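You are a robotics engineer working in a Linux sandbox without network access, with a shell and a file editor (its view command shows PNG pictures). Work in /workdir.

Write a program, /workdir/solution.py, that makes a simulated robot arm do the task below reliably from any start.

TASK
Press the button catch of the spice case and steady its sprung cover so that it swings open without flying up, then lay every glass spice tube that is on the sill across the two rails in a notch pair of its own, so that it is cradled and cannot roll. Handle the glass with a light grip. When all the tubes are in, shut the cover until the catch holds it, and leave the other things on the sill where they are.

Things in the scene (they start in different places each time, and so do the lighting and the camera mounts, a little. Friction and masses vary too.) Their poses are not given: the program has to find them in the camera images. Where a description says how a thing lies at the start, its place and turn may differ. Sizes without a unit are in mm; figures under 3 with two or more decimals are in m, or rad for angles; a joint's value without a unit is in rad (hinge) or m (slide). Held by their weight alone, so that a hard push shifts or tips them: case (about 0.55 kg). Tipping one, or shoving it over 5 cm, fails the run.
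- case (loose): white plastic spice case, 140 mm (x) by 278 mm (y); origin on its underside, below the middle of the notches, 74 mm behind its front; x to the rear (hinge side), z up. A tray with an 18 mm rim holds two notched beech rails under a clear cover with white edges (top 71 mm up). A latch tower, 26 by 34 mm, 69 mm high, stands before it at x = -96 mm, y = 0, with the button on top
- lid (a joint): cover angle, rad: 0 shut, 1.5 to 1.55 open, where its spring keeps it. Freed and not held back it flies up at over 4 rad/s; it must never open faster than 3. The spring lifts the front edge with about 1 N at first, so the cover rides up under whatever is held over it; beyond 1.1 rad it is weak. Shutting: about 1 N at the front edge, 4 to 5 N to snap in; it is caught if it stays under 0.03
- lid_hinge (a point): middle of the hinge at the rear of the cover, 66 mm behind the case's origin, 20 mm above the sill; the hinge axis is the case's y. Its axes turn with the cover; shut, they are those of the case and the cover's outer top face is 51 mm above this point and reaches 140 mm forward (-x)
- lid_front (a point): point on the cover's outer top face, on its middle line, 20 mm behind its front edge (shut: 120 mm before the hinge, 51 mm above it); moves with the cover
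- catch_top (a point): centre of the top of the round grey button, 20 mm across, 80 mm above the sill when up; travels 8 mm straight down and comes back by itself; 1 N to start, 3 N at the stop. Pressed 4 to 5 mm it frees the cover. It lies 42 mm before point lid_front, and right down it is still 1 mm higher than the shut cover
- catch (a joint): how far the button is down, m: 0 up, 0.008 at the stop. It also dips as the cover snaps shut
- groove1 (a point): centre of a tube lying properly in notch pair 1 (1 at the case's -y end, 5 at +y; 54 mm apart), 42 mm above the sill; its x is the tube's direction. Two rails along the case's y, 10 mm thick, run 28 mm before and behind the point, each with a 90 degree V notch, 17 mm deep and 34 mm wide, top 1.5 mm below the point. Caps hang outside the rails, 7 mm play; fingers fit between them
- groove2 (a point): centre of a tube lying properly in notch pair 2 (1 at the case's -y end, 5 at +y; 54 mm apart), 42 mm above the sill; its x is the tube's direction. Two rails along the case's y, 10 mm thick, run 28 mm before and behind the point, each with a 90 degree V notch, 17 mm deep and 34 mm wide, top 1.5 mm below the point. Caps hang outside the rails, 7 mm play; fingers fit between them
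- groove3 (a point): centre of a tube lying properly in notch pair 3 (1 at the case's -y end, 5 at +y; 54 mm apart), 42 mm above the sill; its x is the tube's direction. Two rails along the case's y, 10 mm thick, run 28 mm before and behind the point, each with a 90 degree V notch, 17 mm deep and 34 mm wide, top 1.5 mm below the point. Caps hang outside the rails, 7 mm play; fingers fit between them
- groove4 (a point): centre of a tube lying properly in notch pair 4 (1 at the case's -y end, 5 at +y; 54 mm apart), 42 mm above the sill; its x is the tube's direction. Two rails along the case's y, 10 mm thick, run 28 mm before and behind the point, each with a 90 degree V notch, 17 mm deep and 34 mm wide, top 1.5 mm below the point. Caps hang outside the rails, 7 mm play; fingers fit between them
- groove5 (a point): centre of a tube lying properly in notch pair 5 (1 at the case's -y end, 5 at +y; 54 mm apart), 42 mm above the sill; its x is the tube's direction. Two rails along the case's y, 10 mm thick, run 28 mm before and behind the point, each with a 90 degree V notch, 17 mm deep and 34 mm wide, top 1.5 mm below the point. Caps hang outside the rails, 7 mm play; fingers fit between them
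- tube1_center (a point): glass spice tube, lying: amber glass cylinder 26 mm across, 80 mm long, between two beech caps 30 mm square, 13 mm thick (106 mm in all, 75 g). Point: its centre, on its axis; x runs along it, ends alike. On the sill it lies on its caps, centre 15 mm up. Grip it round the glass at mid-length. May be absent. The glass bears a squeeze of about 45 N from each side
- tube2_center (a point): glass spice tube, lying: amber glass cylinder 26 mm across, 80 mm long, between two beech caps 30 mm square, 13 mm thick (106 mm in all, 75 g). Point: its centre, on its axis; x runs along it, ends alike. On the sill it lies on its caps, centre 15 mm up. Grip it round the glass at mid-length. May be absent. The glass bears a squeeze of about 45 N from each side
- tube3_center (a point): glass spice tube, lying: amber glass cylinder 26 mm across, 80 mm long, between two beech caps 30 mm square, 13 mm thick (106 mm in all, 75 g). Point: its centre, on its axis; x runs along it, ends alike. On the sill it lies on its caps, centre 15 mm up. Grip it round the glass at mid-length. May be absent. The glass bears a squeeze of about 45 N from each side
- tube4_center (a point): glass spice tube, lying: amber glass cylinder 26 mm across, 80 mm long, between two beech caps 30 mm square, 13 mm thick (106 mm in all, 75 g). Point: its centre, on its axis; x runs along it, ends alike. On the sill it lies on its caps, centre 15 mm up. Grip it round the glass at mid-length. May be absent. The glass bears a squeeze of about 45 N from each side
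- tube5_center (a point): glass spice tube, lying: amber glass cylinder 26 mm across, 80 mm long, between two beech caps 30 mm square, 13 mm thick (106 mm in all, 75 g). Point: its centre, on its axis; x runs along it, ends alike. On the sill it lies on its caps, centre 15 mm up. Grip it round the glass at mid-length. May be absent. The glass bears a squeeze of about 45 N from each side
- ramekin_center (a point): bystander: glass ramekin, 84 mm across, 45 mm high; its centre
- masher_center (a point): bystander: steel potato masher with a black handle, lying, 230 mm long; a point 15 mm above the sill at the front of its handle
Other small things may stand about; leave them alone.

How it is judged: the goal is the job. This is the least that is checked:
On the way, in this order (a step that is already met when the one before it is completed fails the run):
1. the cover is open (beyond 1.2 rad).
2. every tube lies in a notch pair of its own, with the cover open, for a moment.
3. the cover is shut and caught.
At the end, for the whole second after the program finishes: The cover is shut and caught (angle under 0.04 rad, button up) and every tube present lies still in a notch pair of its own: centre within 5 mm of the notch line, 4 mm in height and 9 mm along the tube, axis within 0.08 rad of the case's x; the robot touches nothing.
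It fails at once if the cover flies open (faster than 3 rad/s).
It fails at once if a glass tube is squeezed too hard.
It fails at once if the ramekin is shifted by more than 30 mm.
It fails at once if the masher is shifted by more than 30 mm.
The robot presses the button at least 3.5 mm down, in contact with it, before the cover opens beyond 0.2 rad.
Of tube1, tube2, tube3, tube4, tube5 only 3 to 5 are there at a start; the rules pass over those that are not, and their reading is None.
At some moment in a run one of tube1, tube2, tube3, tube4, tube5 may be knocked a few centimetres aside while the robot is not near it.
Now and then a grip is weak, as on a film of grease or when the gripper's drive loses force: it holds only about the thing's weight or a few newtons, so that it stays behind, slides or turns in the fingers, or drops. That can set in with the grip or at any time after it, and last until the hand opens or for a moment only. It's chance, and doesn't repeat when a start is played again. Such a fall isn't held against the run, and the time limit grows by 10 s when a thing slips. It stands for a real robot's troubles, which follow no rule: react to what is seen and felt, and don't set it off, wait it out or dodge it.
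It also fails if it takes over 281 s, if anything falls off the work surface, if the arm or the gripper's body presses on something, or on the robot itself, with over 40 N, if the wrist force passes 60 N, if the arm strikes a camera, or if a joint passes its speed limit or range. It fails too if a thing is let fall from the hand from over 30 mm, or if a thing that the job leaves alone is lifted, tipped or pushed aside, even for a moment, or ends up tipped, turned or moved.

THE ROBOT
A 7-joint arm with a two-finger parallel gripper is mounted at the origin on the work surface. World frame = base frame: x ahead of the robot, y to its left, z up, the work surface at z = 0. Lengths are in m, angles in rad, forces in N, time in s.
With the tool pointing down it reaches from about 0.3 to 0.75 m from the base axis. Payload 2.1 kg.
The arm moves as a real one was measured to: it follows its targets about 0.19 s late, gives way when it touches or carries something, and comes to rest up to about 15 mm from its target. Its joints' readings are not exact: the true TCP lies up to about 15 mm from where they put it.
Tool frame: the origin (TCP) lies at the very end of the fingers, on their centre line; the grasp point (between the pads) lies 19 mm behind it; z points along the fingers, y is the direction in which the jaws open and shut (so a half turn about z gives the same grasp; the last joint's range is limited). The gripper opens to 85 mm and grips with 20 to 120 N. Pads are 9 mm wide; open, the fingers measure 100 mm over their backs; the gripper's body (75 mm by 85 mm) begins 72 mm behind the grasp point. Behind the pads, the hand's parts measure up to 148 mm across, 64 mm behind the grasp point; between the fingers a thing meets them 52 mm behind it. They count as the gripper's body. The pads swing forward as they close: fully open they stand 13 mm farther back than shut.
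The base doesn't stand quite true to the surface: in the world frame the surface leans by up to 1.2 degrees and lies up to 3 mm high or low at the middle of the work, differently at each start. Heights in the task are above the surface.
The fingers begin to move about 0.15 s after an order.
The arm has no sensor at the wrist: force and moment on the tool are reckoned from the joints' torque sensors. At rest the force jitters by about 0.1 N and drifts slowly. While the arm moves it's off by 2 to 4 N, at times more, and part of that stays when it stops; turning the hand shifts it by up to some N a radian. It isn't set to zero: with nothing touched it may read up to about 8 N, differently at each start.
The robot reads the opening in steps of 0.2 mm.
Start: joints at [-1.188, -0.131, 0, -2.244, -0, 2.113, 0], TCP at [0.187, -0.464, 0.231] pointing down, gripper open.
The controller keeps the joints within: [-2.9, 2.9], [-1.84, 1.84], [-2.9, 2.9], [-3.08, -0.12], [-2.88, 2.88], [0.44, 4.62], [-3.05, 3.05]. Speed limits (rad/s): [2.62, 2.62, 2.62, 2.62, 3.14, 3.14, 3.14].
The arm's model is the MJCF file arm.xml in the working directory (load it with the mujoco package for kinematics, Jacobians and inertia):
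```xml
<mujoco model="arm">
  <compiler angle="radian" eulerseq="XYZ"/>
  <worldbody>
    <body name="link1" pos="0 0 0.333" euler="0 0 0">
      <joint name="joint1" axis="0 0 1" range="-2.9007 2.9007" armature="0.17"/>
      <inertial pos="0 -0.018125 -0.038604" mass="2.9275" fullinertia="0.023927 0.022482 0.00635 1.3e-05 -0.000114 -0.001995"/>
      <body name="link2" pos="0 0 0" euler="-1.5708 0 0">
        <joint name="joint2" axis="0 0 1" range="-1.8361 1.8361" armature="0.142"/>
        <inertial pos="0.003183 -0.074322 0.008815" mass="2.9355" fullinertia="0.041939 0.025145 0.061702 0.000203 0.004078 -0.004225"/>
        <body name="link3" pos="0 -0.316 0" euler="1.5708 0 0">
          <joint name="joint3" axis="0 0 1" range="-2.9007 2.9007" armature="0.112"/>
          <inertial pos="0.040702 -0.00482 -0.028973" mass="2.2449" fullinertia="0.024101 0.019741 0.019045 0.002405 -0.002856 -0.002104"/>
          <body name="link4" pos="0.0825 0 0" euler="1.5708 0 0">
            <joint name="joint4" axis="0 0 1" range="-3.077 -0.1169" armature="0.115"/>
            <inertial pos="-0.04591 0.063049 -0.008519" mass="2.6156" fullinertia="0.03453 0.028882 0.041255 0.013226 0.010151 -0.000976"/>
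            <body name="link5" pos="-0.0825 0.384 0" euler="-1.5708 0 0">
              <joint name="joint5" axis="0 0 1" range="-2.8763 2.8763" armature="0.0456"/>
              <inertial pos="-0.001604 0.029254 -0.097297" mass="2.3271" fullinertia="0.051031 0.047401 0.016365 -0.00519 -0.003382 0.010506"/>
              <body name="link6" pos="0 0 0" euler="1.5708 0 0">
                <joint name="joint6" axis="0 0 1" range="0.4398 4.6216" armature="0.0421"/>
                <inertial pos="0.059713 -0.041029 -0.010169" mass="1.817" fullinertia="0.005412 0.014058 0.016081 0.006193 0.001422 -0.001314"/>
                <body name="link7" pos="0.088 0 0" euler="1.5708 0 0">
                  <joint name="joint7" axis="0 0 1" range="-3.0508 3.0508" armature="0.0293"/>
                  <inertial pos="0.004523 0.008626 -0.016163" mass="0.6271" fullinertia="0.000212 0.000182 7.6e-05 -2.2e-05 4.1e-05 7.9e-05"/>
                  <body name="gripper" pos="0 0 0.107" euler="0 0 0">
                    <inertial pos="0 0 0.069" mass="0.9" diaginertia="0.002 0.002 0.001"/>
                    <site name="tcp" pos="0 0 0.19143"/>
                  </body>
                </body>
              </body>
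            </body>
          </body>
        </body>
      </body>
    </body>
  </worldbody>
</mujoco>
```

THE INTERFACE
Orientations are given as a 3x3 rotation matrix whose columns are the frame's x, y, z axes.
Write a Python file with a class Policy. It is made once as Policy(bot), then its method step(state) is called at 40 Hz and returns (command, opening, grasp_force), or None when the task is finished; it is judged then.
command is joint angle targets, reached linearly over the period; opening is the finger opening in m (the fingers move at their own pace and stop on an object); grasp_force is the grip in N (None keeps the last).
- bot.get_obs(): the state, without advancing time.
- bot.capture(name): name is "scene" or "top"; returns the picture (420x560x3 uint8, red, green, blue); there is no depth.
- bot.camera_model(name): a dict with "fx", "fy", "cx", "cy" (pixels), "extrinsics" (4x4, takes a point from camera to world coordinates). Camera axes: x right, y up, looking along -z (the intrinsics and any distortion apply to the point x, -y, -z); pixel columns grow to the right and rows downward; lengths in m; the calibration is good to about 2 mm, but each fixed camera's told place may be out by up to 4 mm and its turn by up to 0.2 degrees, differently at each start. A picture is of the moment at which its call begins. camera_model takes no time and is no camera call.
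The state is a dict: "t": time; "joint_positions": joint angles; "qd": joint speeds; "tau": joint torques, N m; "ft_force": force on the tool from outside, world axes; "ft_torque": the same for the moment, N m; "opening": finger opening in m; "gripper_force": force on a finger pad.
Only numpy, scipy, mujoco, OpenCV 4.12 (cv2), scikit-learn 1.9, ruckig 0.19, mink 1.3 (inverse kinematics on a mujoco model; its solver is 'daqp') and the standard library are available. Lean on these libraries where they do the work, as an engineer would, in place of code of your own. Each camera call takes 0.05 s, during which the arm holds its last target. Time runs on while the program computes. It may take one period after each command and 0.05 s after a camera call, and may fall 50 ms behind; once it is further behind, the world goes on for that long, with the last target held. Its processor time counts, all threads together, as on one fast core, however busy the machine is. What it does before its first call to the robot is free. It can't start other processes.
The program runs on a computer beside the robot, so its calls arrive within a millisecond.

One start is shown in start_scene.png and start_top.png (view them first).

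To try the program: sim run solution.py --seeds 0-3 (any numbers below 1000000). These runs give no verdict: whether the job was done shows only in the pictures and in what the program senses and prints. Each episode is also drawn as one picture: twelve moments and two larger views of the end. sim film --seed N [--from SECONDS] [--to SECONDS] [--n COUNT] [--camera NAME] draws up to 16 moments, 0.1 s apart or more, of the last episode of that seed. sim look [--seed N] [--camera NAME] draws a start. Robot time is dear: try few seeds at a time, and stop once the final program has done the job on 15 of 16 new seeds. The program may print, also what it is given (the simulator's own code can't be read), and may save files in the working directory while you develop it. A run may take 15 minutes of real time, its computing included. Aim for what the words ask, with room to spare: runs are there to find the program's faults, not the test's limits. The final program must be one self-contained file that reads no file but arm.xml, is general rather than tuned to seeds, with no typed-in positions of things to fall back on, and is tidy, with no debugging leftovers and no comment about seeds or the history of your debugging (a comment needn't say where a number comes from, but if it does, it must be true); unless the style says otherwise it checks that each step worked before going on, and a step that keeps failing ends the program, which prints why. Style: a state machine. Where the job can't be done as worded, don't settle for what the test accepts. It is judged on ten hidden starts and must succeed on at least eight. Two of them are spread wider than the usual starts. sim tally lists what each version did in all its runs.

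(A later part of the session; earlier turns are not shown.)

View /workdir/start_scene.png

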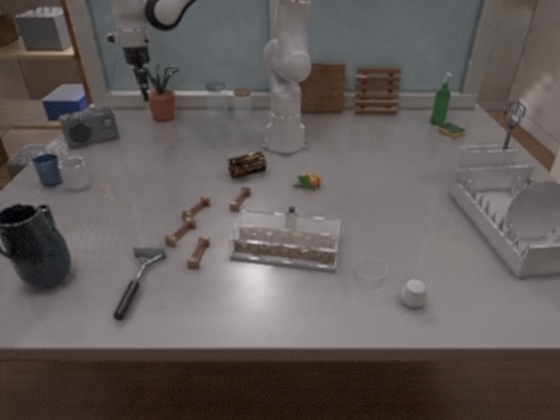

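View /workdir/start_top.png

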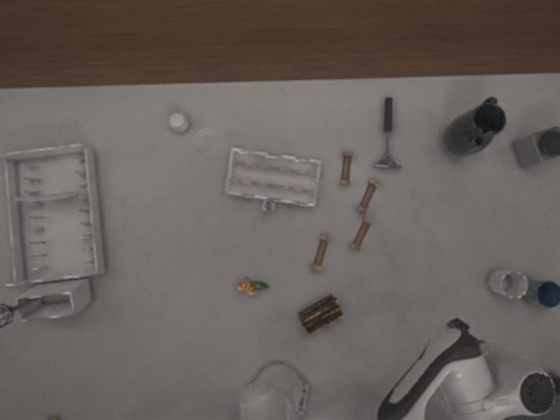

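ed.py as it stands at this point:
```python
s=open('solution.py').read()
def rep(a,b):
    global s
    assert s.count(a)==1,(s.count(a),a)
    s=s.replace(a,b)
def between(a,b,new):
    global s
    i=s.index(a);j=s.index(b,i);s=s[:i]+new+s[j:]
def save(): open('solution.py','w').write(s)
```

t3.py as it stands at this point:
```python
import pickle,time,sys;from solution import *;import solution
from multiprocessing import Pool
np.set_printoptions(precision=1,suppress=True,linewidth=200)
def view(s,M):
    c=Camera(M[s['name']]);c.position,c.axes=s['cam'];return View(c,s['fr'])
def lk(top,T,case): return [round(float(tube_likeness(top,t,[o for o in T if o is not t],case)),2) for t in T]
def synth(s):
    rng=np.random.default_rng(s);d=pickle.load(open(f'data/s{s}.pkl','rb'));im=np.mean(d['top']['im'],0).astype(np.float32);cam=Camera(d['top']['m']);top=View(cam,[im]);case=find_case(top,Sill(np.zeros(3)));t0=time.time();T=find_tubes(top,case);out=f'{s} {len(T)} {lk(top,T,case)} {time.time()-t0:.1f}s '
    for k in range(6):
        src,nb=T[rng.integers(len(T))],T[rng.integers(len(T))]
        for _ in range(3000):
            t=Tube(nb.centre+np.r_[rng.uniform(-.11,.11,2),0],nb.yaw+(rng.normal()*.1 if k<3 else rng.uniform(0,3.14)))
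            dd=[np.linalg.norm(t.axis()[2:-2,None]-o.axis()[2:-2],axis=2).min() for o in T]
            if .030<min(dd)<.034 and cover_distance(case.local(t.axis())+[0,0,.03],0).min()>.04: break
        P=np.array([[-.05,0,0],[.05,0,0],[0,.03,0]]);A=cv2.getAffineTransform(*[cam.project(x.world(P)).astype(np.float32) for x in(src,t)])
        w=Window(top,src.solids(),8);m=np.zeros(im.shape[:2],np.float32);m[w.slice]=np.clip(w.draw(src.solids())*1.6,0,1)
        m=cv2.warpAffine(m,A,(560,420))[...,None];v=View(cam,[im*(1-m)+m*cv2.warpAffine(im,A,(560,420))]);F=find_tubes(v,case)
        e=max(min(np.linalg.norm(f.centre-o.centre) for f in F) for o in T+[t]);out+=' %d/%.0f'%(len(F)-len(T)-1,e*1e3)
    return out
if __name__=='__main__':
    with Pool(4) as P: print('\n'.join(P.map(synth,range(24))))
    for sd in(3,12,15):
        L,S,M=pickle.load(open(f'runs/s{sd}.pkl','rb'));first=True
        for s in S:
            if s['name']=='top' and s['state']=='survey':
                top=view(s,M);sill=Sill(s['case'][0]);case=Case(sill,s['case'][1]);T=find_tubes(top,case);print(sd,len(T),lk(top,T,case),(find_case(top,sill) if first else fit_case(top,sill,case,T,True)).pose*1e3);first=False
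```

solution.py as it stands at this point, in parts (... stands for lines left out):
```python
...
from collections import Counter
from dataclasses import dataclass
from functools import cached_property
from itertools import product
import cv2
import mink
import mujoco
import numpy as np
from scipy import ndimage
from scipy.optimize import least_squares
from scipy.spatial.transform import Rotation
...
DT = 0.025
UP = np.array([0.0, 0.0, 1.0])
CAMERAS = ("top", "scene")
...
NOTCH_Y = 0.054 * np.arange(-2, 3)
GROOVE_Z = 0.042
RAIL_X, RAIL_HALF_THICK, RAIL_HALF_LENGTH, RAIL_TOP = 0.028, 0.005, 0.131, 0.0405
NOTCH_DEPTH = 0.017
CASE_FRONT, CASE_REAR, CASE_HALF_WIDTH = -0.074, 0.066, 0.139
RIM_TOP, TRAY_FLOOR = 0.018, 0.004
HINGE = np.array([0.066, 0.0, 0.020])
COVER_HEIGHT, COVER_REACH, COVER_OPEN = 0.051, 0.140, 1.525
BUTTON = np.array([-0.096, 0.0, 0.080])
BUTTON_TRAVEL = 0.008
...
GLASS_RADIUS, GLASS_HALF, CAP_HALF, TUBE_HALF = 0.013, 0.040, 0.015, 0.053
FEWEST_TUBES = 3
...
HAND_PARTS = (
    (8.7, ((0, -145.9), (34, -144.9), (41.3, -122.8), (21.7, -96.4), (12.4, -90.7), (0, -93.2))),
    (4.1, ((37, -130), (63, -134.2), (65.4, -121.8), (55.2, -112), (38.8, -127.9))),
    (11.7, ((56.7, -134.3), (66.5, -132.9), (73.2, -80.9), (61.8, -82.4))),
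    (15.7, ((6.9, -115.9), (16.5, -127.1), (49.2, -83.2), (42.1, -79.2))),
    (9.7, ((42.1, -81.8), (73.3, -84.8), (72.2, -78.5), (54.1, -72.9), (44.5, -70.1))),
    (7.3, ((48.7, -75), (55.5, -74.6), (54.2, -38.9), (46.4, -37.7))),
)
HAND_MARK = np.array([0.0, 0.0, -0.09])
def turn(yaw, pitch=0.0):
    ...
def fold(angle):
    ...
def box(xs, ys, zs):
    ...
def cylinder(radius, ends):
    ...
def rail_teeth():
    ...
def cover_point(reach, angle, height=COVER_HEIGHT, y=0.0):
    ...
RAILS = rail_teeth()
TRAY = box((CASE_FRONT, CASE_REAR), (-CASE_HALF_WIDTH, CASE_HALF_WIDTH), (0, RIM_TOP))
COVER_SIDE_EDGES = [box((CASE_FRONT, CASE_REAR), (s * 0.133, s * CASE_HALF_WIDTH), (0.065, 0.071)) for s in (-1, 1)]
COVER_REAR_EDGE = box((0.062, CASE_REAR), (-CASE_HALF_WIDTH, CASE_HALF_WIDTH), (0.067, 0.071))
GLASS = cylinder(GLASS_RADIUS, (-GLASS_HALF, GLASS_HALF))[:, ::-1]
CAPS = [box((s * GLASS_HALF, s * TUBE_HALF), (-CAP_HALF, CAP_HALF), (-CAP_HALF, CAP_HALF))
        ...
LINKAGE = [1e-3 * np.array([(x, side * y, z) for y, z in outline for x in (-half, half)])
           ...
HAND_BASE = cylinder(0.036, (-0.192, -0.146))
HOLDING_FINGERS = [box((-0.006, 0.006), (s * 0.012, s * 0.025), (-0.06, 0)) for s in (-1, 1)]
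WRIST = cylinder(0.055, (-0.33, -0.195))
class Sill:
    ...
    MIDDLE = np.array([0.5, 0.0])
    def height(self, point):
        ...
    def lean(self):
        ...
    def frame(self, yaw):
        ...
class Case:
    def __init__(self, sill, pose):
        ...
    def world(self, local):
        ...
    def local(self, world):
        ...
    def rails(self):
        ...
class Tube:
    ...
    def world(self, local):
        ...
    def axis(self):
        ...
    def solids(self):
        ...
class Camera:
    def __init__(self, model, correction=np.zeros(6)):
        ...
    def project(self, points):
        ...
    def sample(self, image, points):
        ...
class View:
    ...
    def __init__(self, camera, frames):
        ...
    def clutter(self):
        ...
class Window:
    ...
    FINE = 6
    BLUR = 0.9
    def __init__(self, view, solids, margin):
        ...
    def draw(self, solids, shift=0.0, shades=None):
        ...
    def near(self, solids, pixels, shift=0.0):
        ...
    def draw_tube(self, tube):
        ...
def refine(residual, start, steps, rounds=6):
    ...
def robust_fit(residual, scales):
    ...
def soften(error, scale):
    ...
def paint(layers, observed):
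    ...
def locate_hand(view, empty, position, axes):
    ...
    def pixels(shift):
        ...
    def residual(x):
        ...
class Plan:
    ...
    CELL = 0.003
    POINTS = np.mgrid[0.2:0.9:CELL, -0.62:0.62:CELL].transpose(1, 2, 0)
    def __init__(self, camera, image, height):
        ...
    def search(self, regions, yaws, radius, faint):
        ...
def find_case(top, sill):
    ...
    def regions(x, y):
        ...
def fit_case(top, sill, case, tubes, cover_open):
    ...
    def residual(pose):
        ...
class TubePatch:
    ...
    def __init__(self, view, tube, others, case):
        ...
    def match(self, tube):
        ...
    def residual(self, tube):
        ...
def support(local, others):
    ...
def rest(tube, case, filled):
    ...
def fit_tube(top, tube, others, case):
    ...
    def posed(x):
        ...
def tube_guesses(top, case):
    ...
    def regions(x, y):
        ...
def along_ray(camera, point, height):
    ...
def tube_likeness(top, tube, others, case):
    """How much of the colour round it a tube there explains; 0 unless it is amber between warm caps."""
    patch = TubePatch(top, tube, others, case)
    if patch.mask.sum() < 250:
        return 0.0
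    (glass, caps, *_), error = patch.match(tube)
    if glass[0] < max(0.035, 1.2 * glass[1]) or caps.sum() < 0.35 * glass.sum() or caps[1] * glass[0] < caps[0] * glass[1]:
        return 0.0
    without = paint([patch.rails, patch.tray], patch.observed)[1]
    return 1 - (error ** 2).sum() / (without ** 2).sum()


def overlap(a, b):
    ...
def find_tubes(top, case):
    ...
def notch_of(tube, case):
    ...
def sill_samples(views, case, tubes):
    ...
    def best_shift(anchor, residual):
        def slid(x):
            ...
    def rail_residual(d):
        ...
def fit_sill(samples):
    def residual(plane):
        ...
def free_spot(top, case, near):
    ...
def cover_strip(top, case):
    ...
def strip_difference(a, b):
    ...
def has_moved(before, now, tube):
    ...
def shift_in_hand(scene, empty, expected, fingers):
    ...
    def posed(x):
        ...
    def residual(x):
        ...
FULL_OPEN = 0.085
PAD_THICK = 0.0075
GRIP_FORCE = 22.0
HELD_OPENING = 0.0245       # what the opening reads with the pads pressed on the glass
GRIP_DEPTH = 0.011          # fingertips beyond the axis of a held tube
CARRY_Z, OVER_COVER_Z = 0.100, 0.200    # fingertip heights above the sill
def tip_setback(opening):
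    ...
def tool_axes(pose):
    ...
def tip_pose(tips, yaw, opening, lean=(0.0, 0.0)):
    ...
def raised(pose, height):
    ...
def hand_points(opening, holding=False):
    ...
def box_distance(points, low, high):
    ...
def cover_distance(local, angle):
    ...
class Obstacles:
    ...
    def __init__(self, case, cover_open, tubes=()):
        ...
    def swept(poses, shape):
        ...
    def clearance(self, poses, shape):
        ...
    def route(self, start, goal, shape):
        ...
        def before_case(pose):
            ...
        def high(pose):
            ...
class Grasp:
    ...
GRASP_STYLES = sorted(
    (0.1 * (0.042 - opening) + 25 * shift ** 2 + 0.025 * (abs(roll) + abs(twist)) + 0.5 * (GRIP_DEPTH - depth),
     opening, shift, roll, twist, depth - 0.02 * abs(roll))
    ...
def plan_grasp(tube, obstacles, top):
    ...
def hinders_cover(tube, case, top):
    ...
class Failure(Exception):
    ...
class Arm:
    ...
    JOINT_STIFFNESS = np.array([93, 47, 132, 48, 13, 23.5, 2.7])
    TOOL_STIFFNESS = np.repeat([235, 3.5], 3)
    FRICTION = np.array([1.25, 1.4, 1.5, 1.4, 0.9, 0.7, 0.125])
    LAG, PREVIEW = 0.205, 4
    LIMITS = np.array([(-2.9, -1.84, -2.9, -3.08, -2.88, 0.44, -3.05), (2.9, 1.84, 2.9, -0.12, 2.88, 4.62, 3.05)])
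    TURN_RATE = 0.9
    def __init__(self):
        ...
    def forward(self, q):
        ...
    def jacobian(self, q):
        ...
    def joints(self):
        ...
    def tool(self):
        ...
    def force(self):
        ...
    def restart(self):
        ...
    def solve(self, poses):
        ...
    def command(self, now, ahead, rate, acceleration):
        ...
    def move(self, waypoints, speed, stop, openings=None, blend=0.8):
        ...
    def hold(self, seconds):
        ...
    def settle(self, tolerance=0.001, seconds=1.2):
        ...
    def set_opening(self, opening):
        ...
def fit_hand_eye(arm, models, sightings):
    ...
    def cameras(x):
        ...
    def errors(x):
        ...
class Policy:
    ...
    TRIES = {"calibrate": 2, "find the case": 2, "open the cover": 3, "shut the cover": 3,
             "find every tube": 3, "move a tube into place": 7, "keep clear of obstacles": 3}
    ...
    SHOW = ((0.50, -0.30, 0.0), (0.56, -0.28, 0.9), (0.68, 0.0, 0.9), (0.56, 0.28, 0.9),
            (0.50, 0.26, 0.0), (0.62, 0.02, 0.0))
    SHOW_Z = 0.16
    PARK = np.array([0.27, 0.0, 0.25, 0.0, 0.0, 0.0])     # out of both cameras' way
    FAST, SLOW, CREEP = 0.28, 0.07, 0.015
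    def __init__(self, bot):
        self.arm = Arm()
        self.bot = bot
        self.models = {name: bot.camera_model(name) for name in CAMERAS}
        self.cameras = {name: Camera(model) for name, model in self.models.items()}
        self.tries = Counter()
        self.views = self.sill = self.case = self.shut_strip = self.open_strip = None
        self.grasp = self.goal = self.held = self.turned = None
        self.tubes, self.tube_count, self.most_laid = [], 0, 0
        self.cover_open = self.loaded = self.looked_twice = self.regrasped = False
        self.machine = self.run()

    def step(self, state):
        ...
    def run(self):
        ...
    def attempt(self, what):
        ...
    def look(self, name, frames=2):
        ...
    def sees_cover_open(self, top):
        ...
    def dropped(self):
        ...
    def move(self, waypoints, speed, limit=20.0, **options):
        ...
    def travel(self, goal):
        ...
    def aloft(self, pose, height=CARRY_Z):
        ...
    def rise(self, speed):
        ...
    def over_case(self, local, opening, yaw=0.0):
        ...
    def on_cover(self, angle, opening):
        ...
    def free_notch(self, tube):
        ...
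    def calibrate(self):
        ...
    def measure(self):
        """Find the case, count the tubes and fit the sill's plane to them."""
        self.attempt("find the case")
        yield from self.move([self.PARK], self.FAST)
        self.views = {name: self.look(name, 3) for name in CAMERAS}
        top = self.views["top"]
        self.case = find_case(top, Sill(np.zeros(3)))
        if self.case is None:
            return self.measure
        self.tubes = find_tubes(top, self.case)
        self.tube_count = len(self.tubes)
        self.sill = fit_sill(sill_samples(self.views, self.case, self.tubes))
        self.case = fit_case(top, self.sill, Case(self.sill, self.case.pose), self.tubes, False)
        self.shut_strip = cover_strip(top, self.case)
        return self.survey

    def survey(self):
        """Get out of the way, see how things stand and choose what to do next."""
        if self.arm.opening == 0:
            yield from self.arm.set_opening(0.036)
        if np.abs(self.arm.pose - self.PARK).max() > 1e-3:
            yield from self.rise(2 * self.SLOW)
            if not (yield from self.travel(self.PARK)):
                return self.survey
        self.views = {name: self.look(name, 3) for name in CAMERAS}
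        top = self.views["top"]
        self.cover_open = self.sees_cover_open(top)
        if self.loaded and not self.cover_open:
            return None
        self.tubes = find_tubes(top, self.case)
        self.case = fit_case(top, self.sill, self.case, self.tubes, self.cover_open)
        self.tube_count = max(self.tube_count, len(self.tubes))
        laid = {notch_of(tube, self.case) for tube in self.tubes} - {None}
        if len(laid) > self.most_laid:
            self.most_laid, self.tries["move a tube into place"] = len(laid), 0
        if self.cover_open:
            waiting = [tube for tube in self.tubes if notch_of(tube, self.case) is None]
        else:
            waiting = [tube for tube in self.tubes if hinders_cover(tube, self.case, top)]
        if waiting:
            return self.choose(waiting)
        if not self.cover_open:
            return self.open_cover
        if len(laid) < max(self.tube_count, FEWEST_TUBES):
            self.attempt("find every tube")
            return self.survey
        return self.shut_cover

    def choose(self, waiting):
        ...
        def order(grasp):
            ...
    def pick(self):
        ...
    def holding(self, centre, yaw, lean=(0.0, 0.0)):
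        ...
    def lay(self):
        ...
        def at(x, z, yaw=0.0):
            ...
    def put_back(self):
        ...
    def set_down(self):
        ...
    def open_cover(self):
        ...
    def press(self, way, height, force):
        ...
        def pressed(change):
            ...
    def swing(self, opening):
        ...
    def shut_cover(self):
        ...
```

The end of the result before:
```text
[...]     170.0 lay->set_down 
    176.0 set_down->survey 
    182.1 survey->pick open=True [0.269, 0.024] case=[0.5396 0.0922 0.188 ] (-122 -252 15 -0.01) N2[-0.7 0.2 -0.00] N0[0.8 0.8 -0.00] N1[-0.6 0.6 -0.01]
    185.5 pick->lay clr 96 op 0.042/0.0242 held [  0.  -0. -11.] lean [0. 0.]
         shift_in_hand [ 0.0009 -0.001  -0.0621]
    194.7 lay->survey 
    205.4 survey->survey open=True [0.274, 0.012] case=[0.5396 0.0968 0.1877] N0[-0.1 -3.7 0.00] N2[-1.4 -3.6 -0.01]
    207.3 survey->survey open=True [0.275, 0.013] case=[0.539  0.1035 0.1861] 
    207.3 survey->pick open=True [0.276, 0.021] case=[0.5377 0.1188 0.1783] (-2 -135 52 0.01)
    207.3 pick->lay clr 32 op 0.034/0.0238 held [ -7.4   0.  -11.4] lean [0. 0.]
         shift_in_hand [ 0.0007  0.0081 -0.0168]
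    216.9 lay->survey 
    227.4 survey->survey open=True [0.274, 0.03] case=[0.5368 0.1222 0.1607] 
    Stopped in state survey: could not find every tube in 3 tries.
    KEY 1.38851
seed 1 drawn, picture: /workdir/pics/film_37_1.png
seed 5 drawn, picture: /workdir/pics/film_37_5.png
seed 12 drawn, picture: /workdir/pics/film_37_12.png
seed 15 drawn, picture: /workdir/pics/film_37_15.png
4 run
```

```bash
cd /workdir; cat > e4.py <<'E'
from ed import *
rep("""    (glass, caps, *_), error = patch.match(tube)
    if glass[0] < max(0.035, 1.2 * glass[1]) or caps.sum() < 0.35 * glass.sum() or caps[1] * glass[0] < caps[0] * glass[1]:
        return 0.0
""","""    colours, error = patch.match(tube)
    glass, caps = colours[:2] + colours[-1]
    amber = glass[0] > max(0.035, 1.1 * glass[1]) and glass[0] * caps[1] > glass[1] * caps[0]
    if not amber or caps.sum() < 0.35 * glass.sum():
        return 0.0
""")
rep("""        self.case = fit_case(top, self.sill, self.case, self.tubes, self.cover_open)
        self.tube_count = max(self.tube_count, len(self.tubes))
""","""        self.counts.append(len(self.tubes))
        self.tube_count = max(sorted(self.counts)[-2], FEWEST_TUBES)      # seen at least twice
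        if len(self.tubes) >= self.tube_count:
            self.case = fit_case(top, self.sill, self.case, self.tubes, self.cover_open)
""")
rep("        self.tube_count = len(self.tubes)\n","        self.counts.append(len(self.tubes))\n")
rep("self.tubes, self.tube_count, self.most_laid = [], 0, 0","self.tubes, self.counts = [], []\n        self.tube_count = self.most_laid = 0")
rep("len(laid) < max(self.tube_count, FEWEST_TUBES)","len(laid) < self.tube_count")
save()
E
python e4.py; cat > t4.py <<'E'
from t3 import *
for sd in sys.argv[1:]:
    L,S,M=pickle.load(open(f'runs/s{sd}.pkl','rb'));case=None
    for s in S:
        if s['name']=='top' and s['state']=='survey':
            top=view(s,M);sill=Sill(s['case'][0]);case=case or Case(sill,s['case'][1]);T=find_tubes(top,case);case=fit_case(top,sill,case,T,True)
            C=[TubePatch(top,t,[o for o in T if o is not t],case).match(t)[0] for t in T]
            print(sd,round(s['t']),len(T),lk(top,T,case),case.pose*1e3,[((c[:2]+c[-1])*100).round().astype(int).ravel().tolist() for c in C])
E
OMP_NUM_THREADS=1 python t4.py 1 15 5;OMP_NUM_THREADS=1 OPENBLAS_NUM_THREADS=1 python t3.py | head -24 | cut -c1-90
```

View /workdir/pics/film_37_5.png

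```text
1 16 5 [0.87, 0.86, 0.87, 0.87, 0.86] [538.   93.2 179.8] [[14, 7, 10, 13], [15, 8, 10, 13], [16, 8, 11, 14], [15, 7, 10, 13], [15, 7, 10, 13]]
1 35 5 [0.86, 0.86, 0.87, 0.87, 0.86] [538.   93.1 180.1] [[13, 6, 10, 12], [16, 8, 10, 13], [16, 8, 11, 14], [15, 7, 10, 13], [15, 7, 10, 13]]
1 50 5 [0.86, 0.87, 0.87, 0.85, 0.86] [538.9  92.5 179.1] [[13, 6, 10, 12], [16, 8, 10, 13], [16, 9, 11, 14], [15, 7, 10, 13], [15, 7, 10, 13]]
1 72 5 [0.86, 0.85, 0.87, 0.87, 0.68] [538.9  92.6 179.4] [[13, 6, 10, 12], [15, 7, 10, 13], [15, 8, 10, 13], [16, 9, 12, 14], [18, 16, 10, 15]]
1 94 5 [0.86, 0.85, 0.87, 0.67, 0.61] [538.9  92.5 179.1] [[15, 8, 10, 13], [15, 7, 10, 14], [16, 9, 11, 14], [18, 16, 10, 15], [20, 17, 11, 15]]
1 115 5 [0.86, 0.87, 0.64, 0.63, 0.6] [539.   92.4 178.3] [[15, 8, 10, 13], [16, 9, 12, 14], [18, 16, 10, 15], [19, 16, 10, 14], [20, 17, 11, 15]]
1 140 5 [0.87, 0.89, 0.66, 0.64, 0.59] [539.2  92.5 181.6] [[15, 8, 10, 13], [14, 7, 11, 13], [19, 16, 10, 14], [19, 16, 10, 15], [20, 17, 11, 15]]
1 161 5 [0.86, 0.65, 0.64, 0.61, 0.6] [539.3  92.5 182.2] [[15, 8, 10, 13], [19, 16, 10, 15], [18, 16, 11, 15], [19, 16, 10, 15], [21, 18, 11, 15]]
1 186 5 [0.88, 0.66, 0.62, 0.61, 0.58] [539.4  92.3 186.1] [[14, 7, 10, 13], [19, 16, 11, 15], [21, 17, 11, 15], [19, 16, 10, 15], [19, 17, 10, 15]]
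1 207 5 [0.62, 0.6, 0.58, 0.58, 0.57] [539.5  92.2 186.3] [[19, 16, 10, 15], [20, 17, 11, 15], [19, 16, 10, 15], [19, 16, 10, 15], [19, 17, 11, 15]]
1 207 5 [0.62, 0.6, 0.59, 0.58, 0.57] [539.5  92.2 186.1] [[19, 16, 10, 15], [20, 18, 11, 15], [18, 16, 10, 15], [19, 16, 10, 15], [19, 17, 11, 15]]
1 207 5 [0.62, 0.6, 0.58, 0.58, 0.57] [539.5  92.1 186. ] [[19, 16, 10, 15], [20, 17, 11, 16], [19, 17, 10, 15], [18, 16, 10, 15], [19, 16, 11, 15]]
1 229 3 [0.59, 0.58, 0.59] [538.4  96.3 177.6] [[19, 17, 11, 15], [19, 17, 10, 15], [20, 18, 11, 15]]
1 229 3 [0.58, 0.59, 0.58] [538.5  96.2 176.9] [[20, 17, 11, 16], [19, 17, 11, 15], [19, 17, 10, 15]]
15 16 3 [0.89, 0.86, 0.89] [ 532.6  251.8 -181.9] [[8, 3, 9, 8], [7, 3, 8, 8], [7, 3, 9, 9]]
15 34 3 [0.89, 0.86, 0.89] [ 534.5  248.4 -180.4] [[8, 4, 9, 9], [7, 3, 8, 8], [7, 3, 9, 9]]
15 40 3 [0.88, 0.86, 0.89] [ 534.5  248.2 -180.4] [[8, 4, 9, 9], [7, 3, 8, 8], [7, 3, 9, 9]]
15 62 3 [0.89, 0.86, 0.68] [ 534.9  248.4 -177.5] [[8, 3, 9, 9], [7, 3, 8, 8], [12, 4, 9, 8]]
15 84 3 [0.85, 0.67, 0.55] [ 534.9  248.3 -176.8] [[7, 3, 8, 8], [12, 5, 9, 8], [13, 5, 10, 8]]
15 105 3 [0.66, 0.58, 0.57] [ 535.1  248.8 -178.9] [[12, 5, 9, 8], [12, 5, 9, 8], [13, 5, 10, 8]]
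15 127 3 [0.71, 0.68, 0.64] [ 535.8  250.7 -182.4] [[6, 1, 7, 5], [6, 1, 6, 5], [6, 1, 7, 5]]
5 16 5 [0.9, 0.87, 0.88, 0.9, 0.91] [491.7 195.2 -86.8] [[13, 6, 8, 11], [13, 5, 9, 12], [14, 6, 9, 12], [13, 6, 9, 12], [13, 5, 9, 11]]
5 37 5 [0.9, 0.88, 0.88, 0.9, 0.9] [491.7 195.2 -87.3] [[13, 6, 8, 11], [14, 6, 9, 12], [13, 6, 9, 11], [13, 6, 9, 12], [13, 5, 9, 11]]
5 54 5 [0.9, 0.87, 0.88, 0.9, 0.91] [493.4 192.8 -89.6] [[13, 5, 8, 11], [13, 6, 9, 12], [14, 6, 9, 11], [13, 6, 9, 12], [13, 5, 9, 11]]
5 76 5 [0.9, 0.88, 0.91, 0.91, 0.63] [493.4 193.  -90.4] [[13, 5, 8, 11], [13, 6, 9, 12], [13, 6, 9, 12], [14, 6, 9, 11], [18, 10, 9, 11]]
5 96 5 [0.9, 0.87, 0.91, 0.64, 0.64] [493.5 192.9 -88. ] [[13, 6, 8, 11], [13, 6, 9, 12], [13, 6, 9, 11], [18, 11, 9, 12], [18, 10, 9, 11]]
5 119 5 [0.9, 0.88, 0.63, 0.62, 0.56] [493.8 192.7 -82.1] [[13, 6, 8, 11], [13, 6, 9, 12], [18, 10, 9, 11], [18, 11, 9, 12], [18, 11, 9, 12]]
5 142 5 [0.9, 0.64, 0.63, 0.58, 0.53] [494.4 192.7 -76.3] [[13, 6, 8, 11], [18, 10, 9, 11], [18, 11, 9, 12], [17, 10, 9, 11], [18, 11, 9, 12]]
5 165 5 [0.68, 0.63, 0.62, 0.58, 0.55] [494.4 192.5 -76.4] [[18, 10, 8, 11], [18, 11, 9, 12], [18, 10, 9, 11], [17, 10, 9, 12], [18, 11, 9, 12]]
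5 186 5 [0.76, 0.78, 0.75, 0.8, 0.8] [495.  196.1 -87.1] [[7, 3, 6, 7], [7, 3, 6, 6], [7, 2, 6, 6], [7, 3, 5, 6], [7, 3, 5, 6]]
0 5 [0.93, 0.92, 0.92, 0.94, 0.93] 0.6s  0/1 0/1 0/1 0/0 0/1 0/1
1 5 [0.88, 0.87, 0.87, 0.88, 0.87] 0.8s  0/1 0/2 0/1 0/1 0/2 0/1
2 5 [0.93, 0.93, 0.94, 0.94, 0.95] 0.7s  0/1 0/1 0/2 0/1 0/3 0/0
3 5 [0.92, 0.93, 0.95, 0.95, 0.92] 0.8s  0/2 0/1 0/1 0/1 0/1 0/2
4 5 [0.93, 0.94, 0.94, 0.94, 0.91] 0.7s  0/3 0/3 0/1 0/1 0/1 0/1
5 5 [0.9, 0.86, 0.88, 0.91, 0.91] 0.7s  0/0 0/1 0/1 0/1 0/2 0/1
6 3 [0.94, 0.95, 0.95] 0.6s  0/1 0/0 0/0 0/1 0/2 0/0
7 3 [0.93, 0.94, 0.93] 0.6s  0/1 0/0 0/0 0/1 0/1 0/1
8 4 [0.94, 0.96, 0.95, 0.96] 0.8s  0/1 0/1 0/1 0/1 0/0 0/0
9 3 [0.96, 0.96, 0.95] 0.7s  0/0 0/1 0/0 0/2 0/3 0/1
10 3 [0.94, 0.92, 0.95] 0.6s  0/0 0/1 0/2 0/1 0/3 0/0
11 4 [0.94, 0.95, 0.96, 0.93] 0.7s  0/1 0/2 0/0 0/1 0/0 0/0
12 4 [0.88, 0.89, 0.89, 0.82] 0.7s  0/1 0/2 0/4 0/2 0/0 0/2
13 4 [0.91, 0.9, 0.92, 0.9] 0.8s  0/1 0/1 0/1 0/1 0/2 0/1
14 3 [0.95, 0.95, 0.94] 0.8s  0/2 0/2 0/1 0/1 0/2 0/2
15 3 [0.88, 0.87, 0.9] 0.7s  0/0 0/1 0/1 0/0 0/4 0/1
16 5 [0.9, 0.88, 0.89, 0.89, 0.86] 0.7s  0/1 0/1 0/1 0/1 0/1 0/1
17 4 [0.96, 0.94, 0.96, 0.95] 0.6s  0/1 0/0 0/4 0/1 0/0 0/1
18 5 [0.95, 0.94, 0.95, 0.95, 0.96] 0.7s  0/3 0/0 0/0 0/1 0/1 0/2
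19 4 [0.95, 0.94, 0.95, 0.95] 0.5s  0/1 0/1 0/2 -1/97 0/2 0/1
20 5 [0.94, 0.95, 0.97, 0.96, 0.96] 0.7s  0/1 0/2 0/0 0/2 0/0 0/0
21 3 [0.94, 0.93, 0.95] 0.5s  0/0 0/1 0/1 0/0 0/1 0/1
22 5 [0.89, 0.84, 0.9, 0.87, 0.89] 0.8s  0/1 0/4 0/0 0/1 0/1 0/1
23 5 [0.93, 0.95, 0.95, 0.9, 0.94] 0.8s  0/3 0/0 0/2 0/1 0/1 0/2
```

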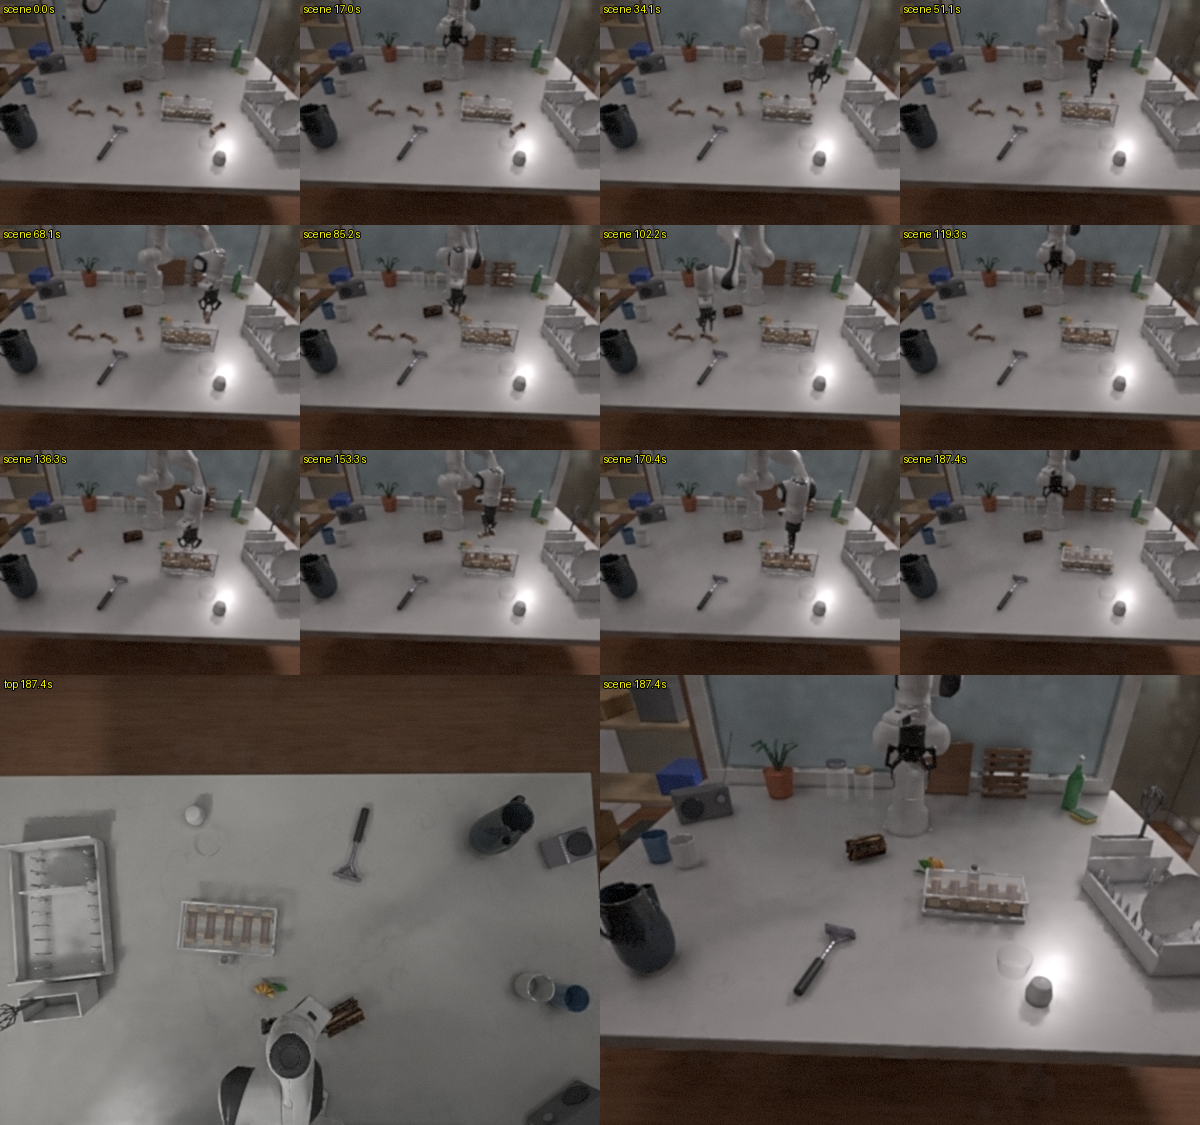

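```bash
cd /workdir; cat > t5.py <<'E'
from t3 import *
def job(a):
    top,case=a if not isinstance(a,int) else (None,None)
    if top is None:
        d=pickle.load(open(f'data/s{a}.pkl','rb'));top=View(Camera(d['top']['m']),d['top']['im']);case=find_case(top,Sill(np.zeros(3)))
    T=find_tubes(top,case);out=[]
    def feat(t,O,true):
        P=TubePatch(top,t,O,case)
        if P.mask.sum()<250:return
        c,e=P.match(t);g,k=c[:2]+c[-1];w=paint([P.rails,P.tray],P.observed)[1];x,y,_=case.local(t.centre)
        out.append([true,abs(x)<.09 and abs(y)<.15,1-(e**2).sum()/(w**2).sum(),*g,*k,P.mask.sum()])
    for t in T: feat(t,[o for o in T if o is not t],1)
    for g in tube_guesses(top,case):
        if any(overlap(g,t) for t in T):continue
        t=rest(g,case,[]);t=fit_tube(top,fit_tube(top,t,T,case),T,case)
        feat(t,T,0)
    return out
if __name__=='__main__':
    J=list(range(24))
    for sd in sys.argv[1:]:
        L,S,M=pickle.load(open(f'runs/s{sd}.pkl','rb'))
        J+=[(view(s,M),Case(Sill(s['case'][0]),s['case'][1])) for s in S if s['name']=='top' and s['state']=='survey' and s['t']<190][:-1]
    with Pool(4) as P: R=np.array(sum(P.map(job,J),[]),float)
    np.set_printoptions(precision=2)
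    for ins in(0,1):
        A=R[(R[:,0]==1)&(R[:,1]==ins)];print('true',ins,len(A),A[:,2].min(),A[:,3].min(),(A[:,3]/A[:,4]).min(),(A[:,5:7].sum(1)/A[:,3:5].sum(1)).min(),(A[:,3]/A[:,4]/A[:,5]*A[:,6]).min())
        B=R[(R[:,0]==0)&(R[:,1]==ins)];print('false',ins,len(B));print(B[np.argsort(-B[:,2])[:8],2:])
        B=B[(B[:,3]>.035)&(B[:,3]>.8*B[:,4])&(B[:,5:7].sum(1)>.35*B[:,3:5].sum(1))];print(B[np.argsort(-B[:,2])[:5],2:])
E
OMP_NUM_THREADS=1 OPENBLAS_NUM_THREADS=1 python t5.py 1 3 5 12 15
```

```text
true 0 198 0.8188363763663079 0.06593007450556049 1.8273873333573063 0.6840929345369338 1.6736046955364419
false 0 327
[[  0.57   0.12   0.09   0.13   0.08 745.  ]
 [  0.52   0.14   0.42  -0.06   0.05 713.  ]
 [  0.52   0.17   0.29  -0.02   0.   693.  ]
 [  0.52   0.14   0.42  -0.06   0.05 712.  ]
 [  0.52   0.15   0.42  -0.05   0.05 712.  ]
 [  0.52   0.14   0.42  -0.06   0.05 712.  ]
 [  0.52   0.15   0.42  -0.06   0.04 710.  ]
 [  0.52   0.15   0.42  -0.06   0.05 712.  ]]
[[  0.57   0.12   0.09   0.13   0.08 745.  ]
 [  0.47   0.11   0.11   0.13   0.11 738.  ]
 [  0.44   0.13   0.11   0.14   0.11 741.  ]
 [  0.36   0.15   0.12   0.15   0.1  748.  ]
 [  0.35   0.2    0.19   0.1    0.07 779.  ]]
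true 1 54 0.5321168943668398 0.11988570953527469 1.1383737273598356 0.5606416530237311 1.632059834704966
false 1 263
[[  0.72   0.01   0.04   0.11   0.06 361.  ]
 [  0.69   0.01   0.02   0.02   0.03 380.  ]
 [  0.62  -0.01   0.04   0.09   0.01 392.  ]
 [  0.61   0.01   0.01   0.09  -0.01 384.  ]
 [  0.54  -0.01   0.    -0.01   0.   704.  ]
 [  0.52  -0.01  -0.01  -0.01  -0.01 728.  ]
 [  0.51  -0.     0.03  -0.     0.03 646.  ]
 [  0.48  -0.01   0.    -0.01   0.   707.  ]]
[[  0.3    0.08   0.05   0.06   0.03 712.  ]
 [  0.3    0.06   0.08   0.06   0.07 694.  ]
 [  0.29   0.07   0.08   0.05   0.06 497.  ]
 [  0.28   0.08   0.05   0.07   0.03 716.  ]
 [  0.26   0.07   0.04   0.06   0.03 737.  ]]
```

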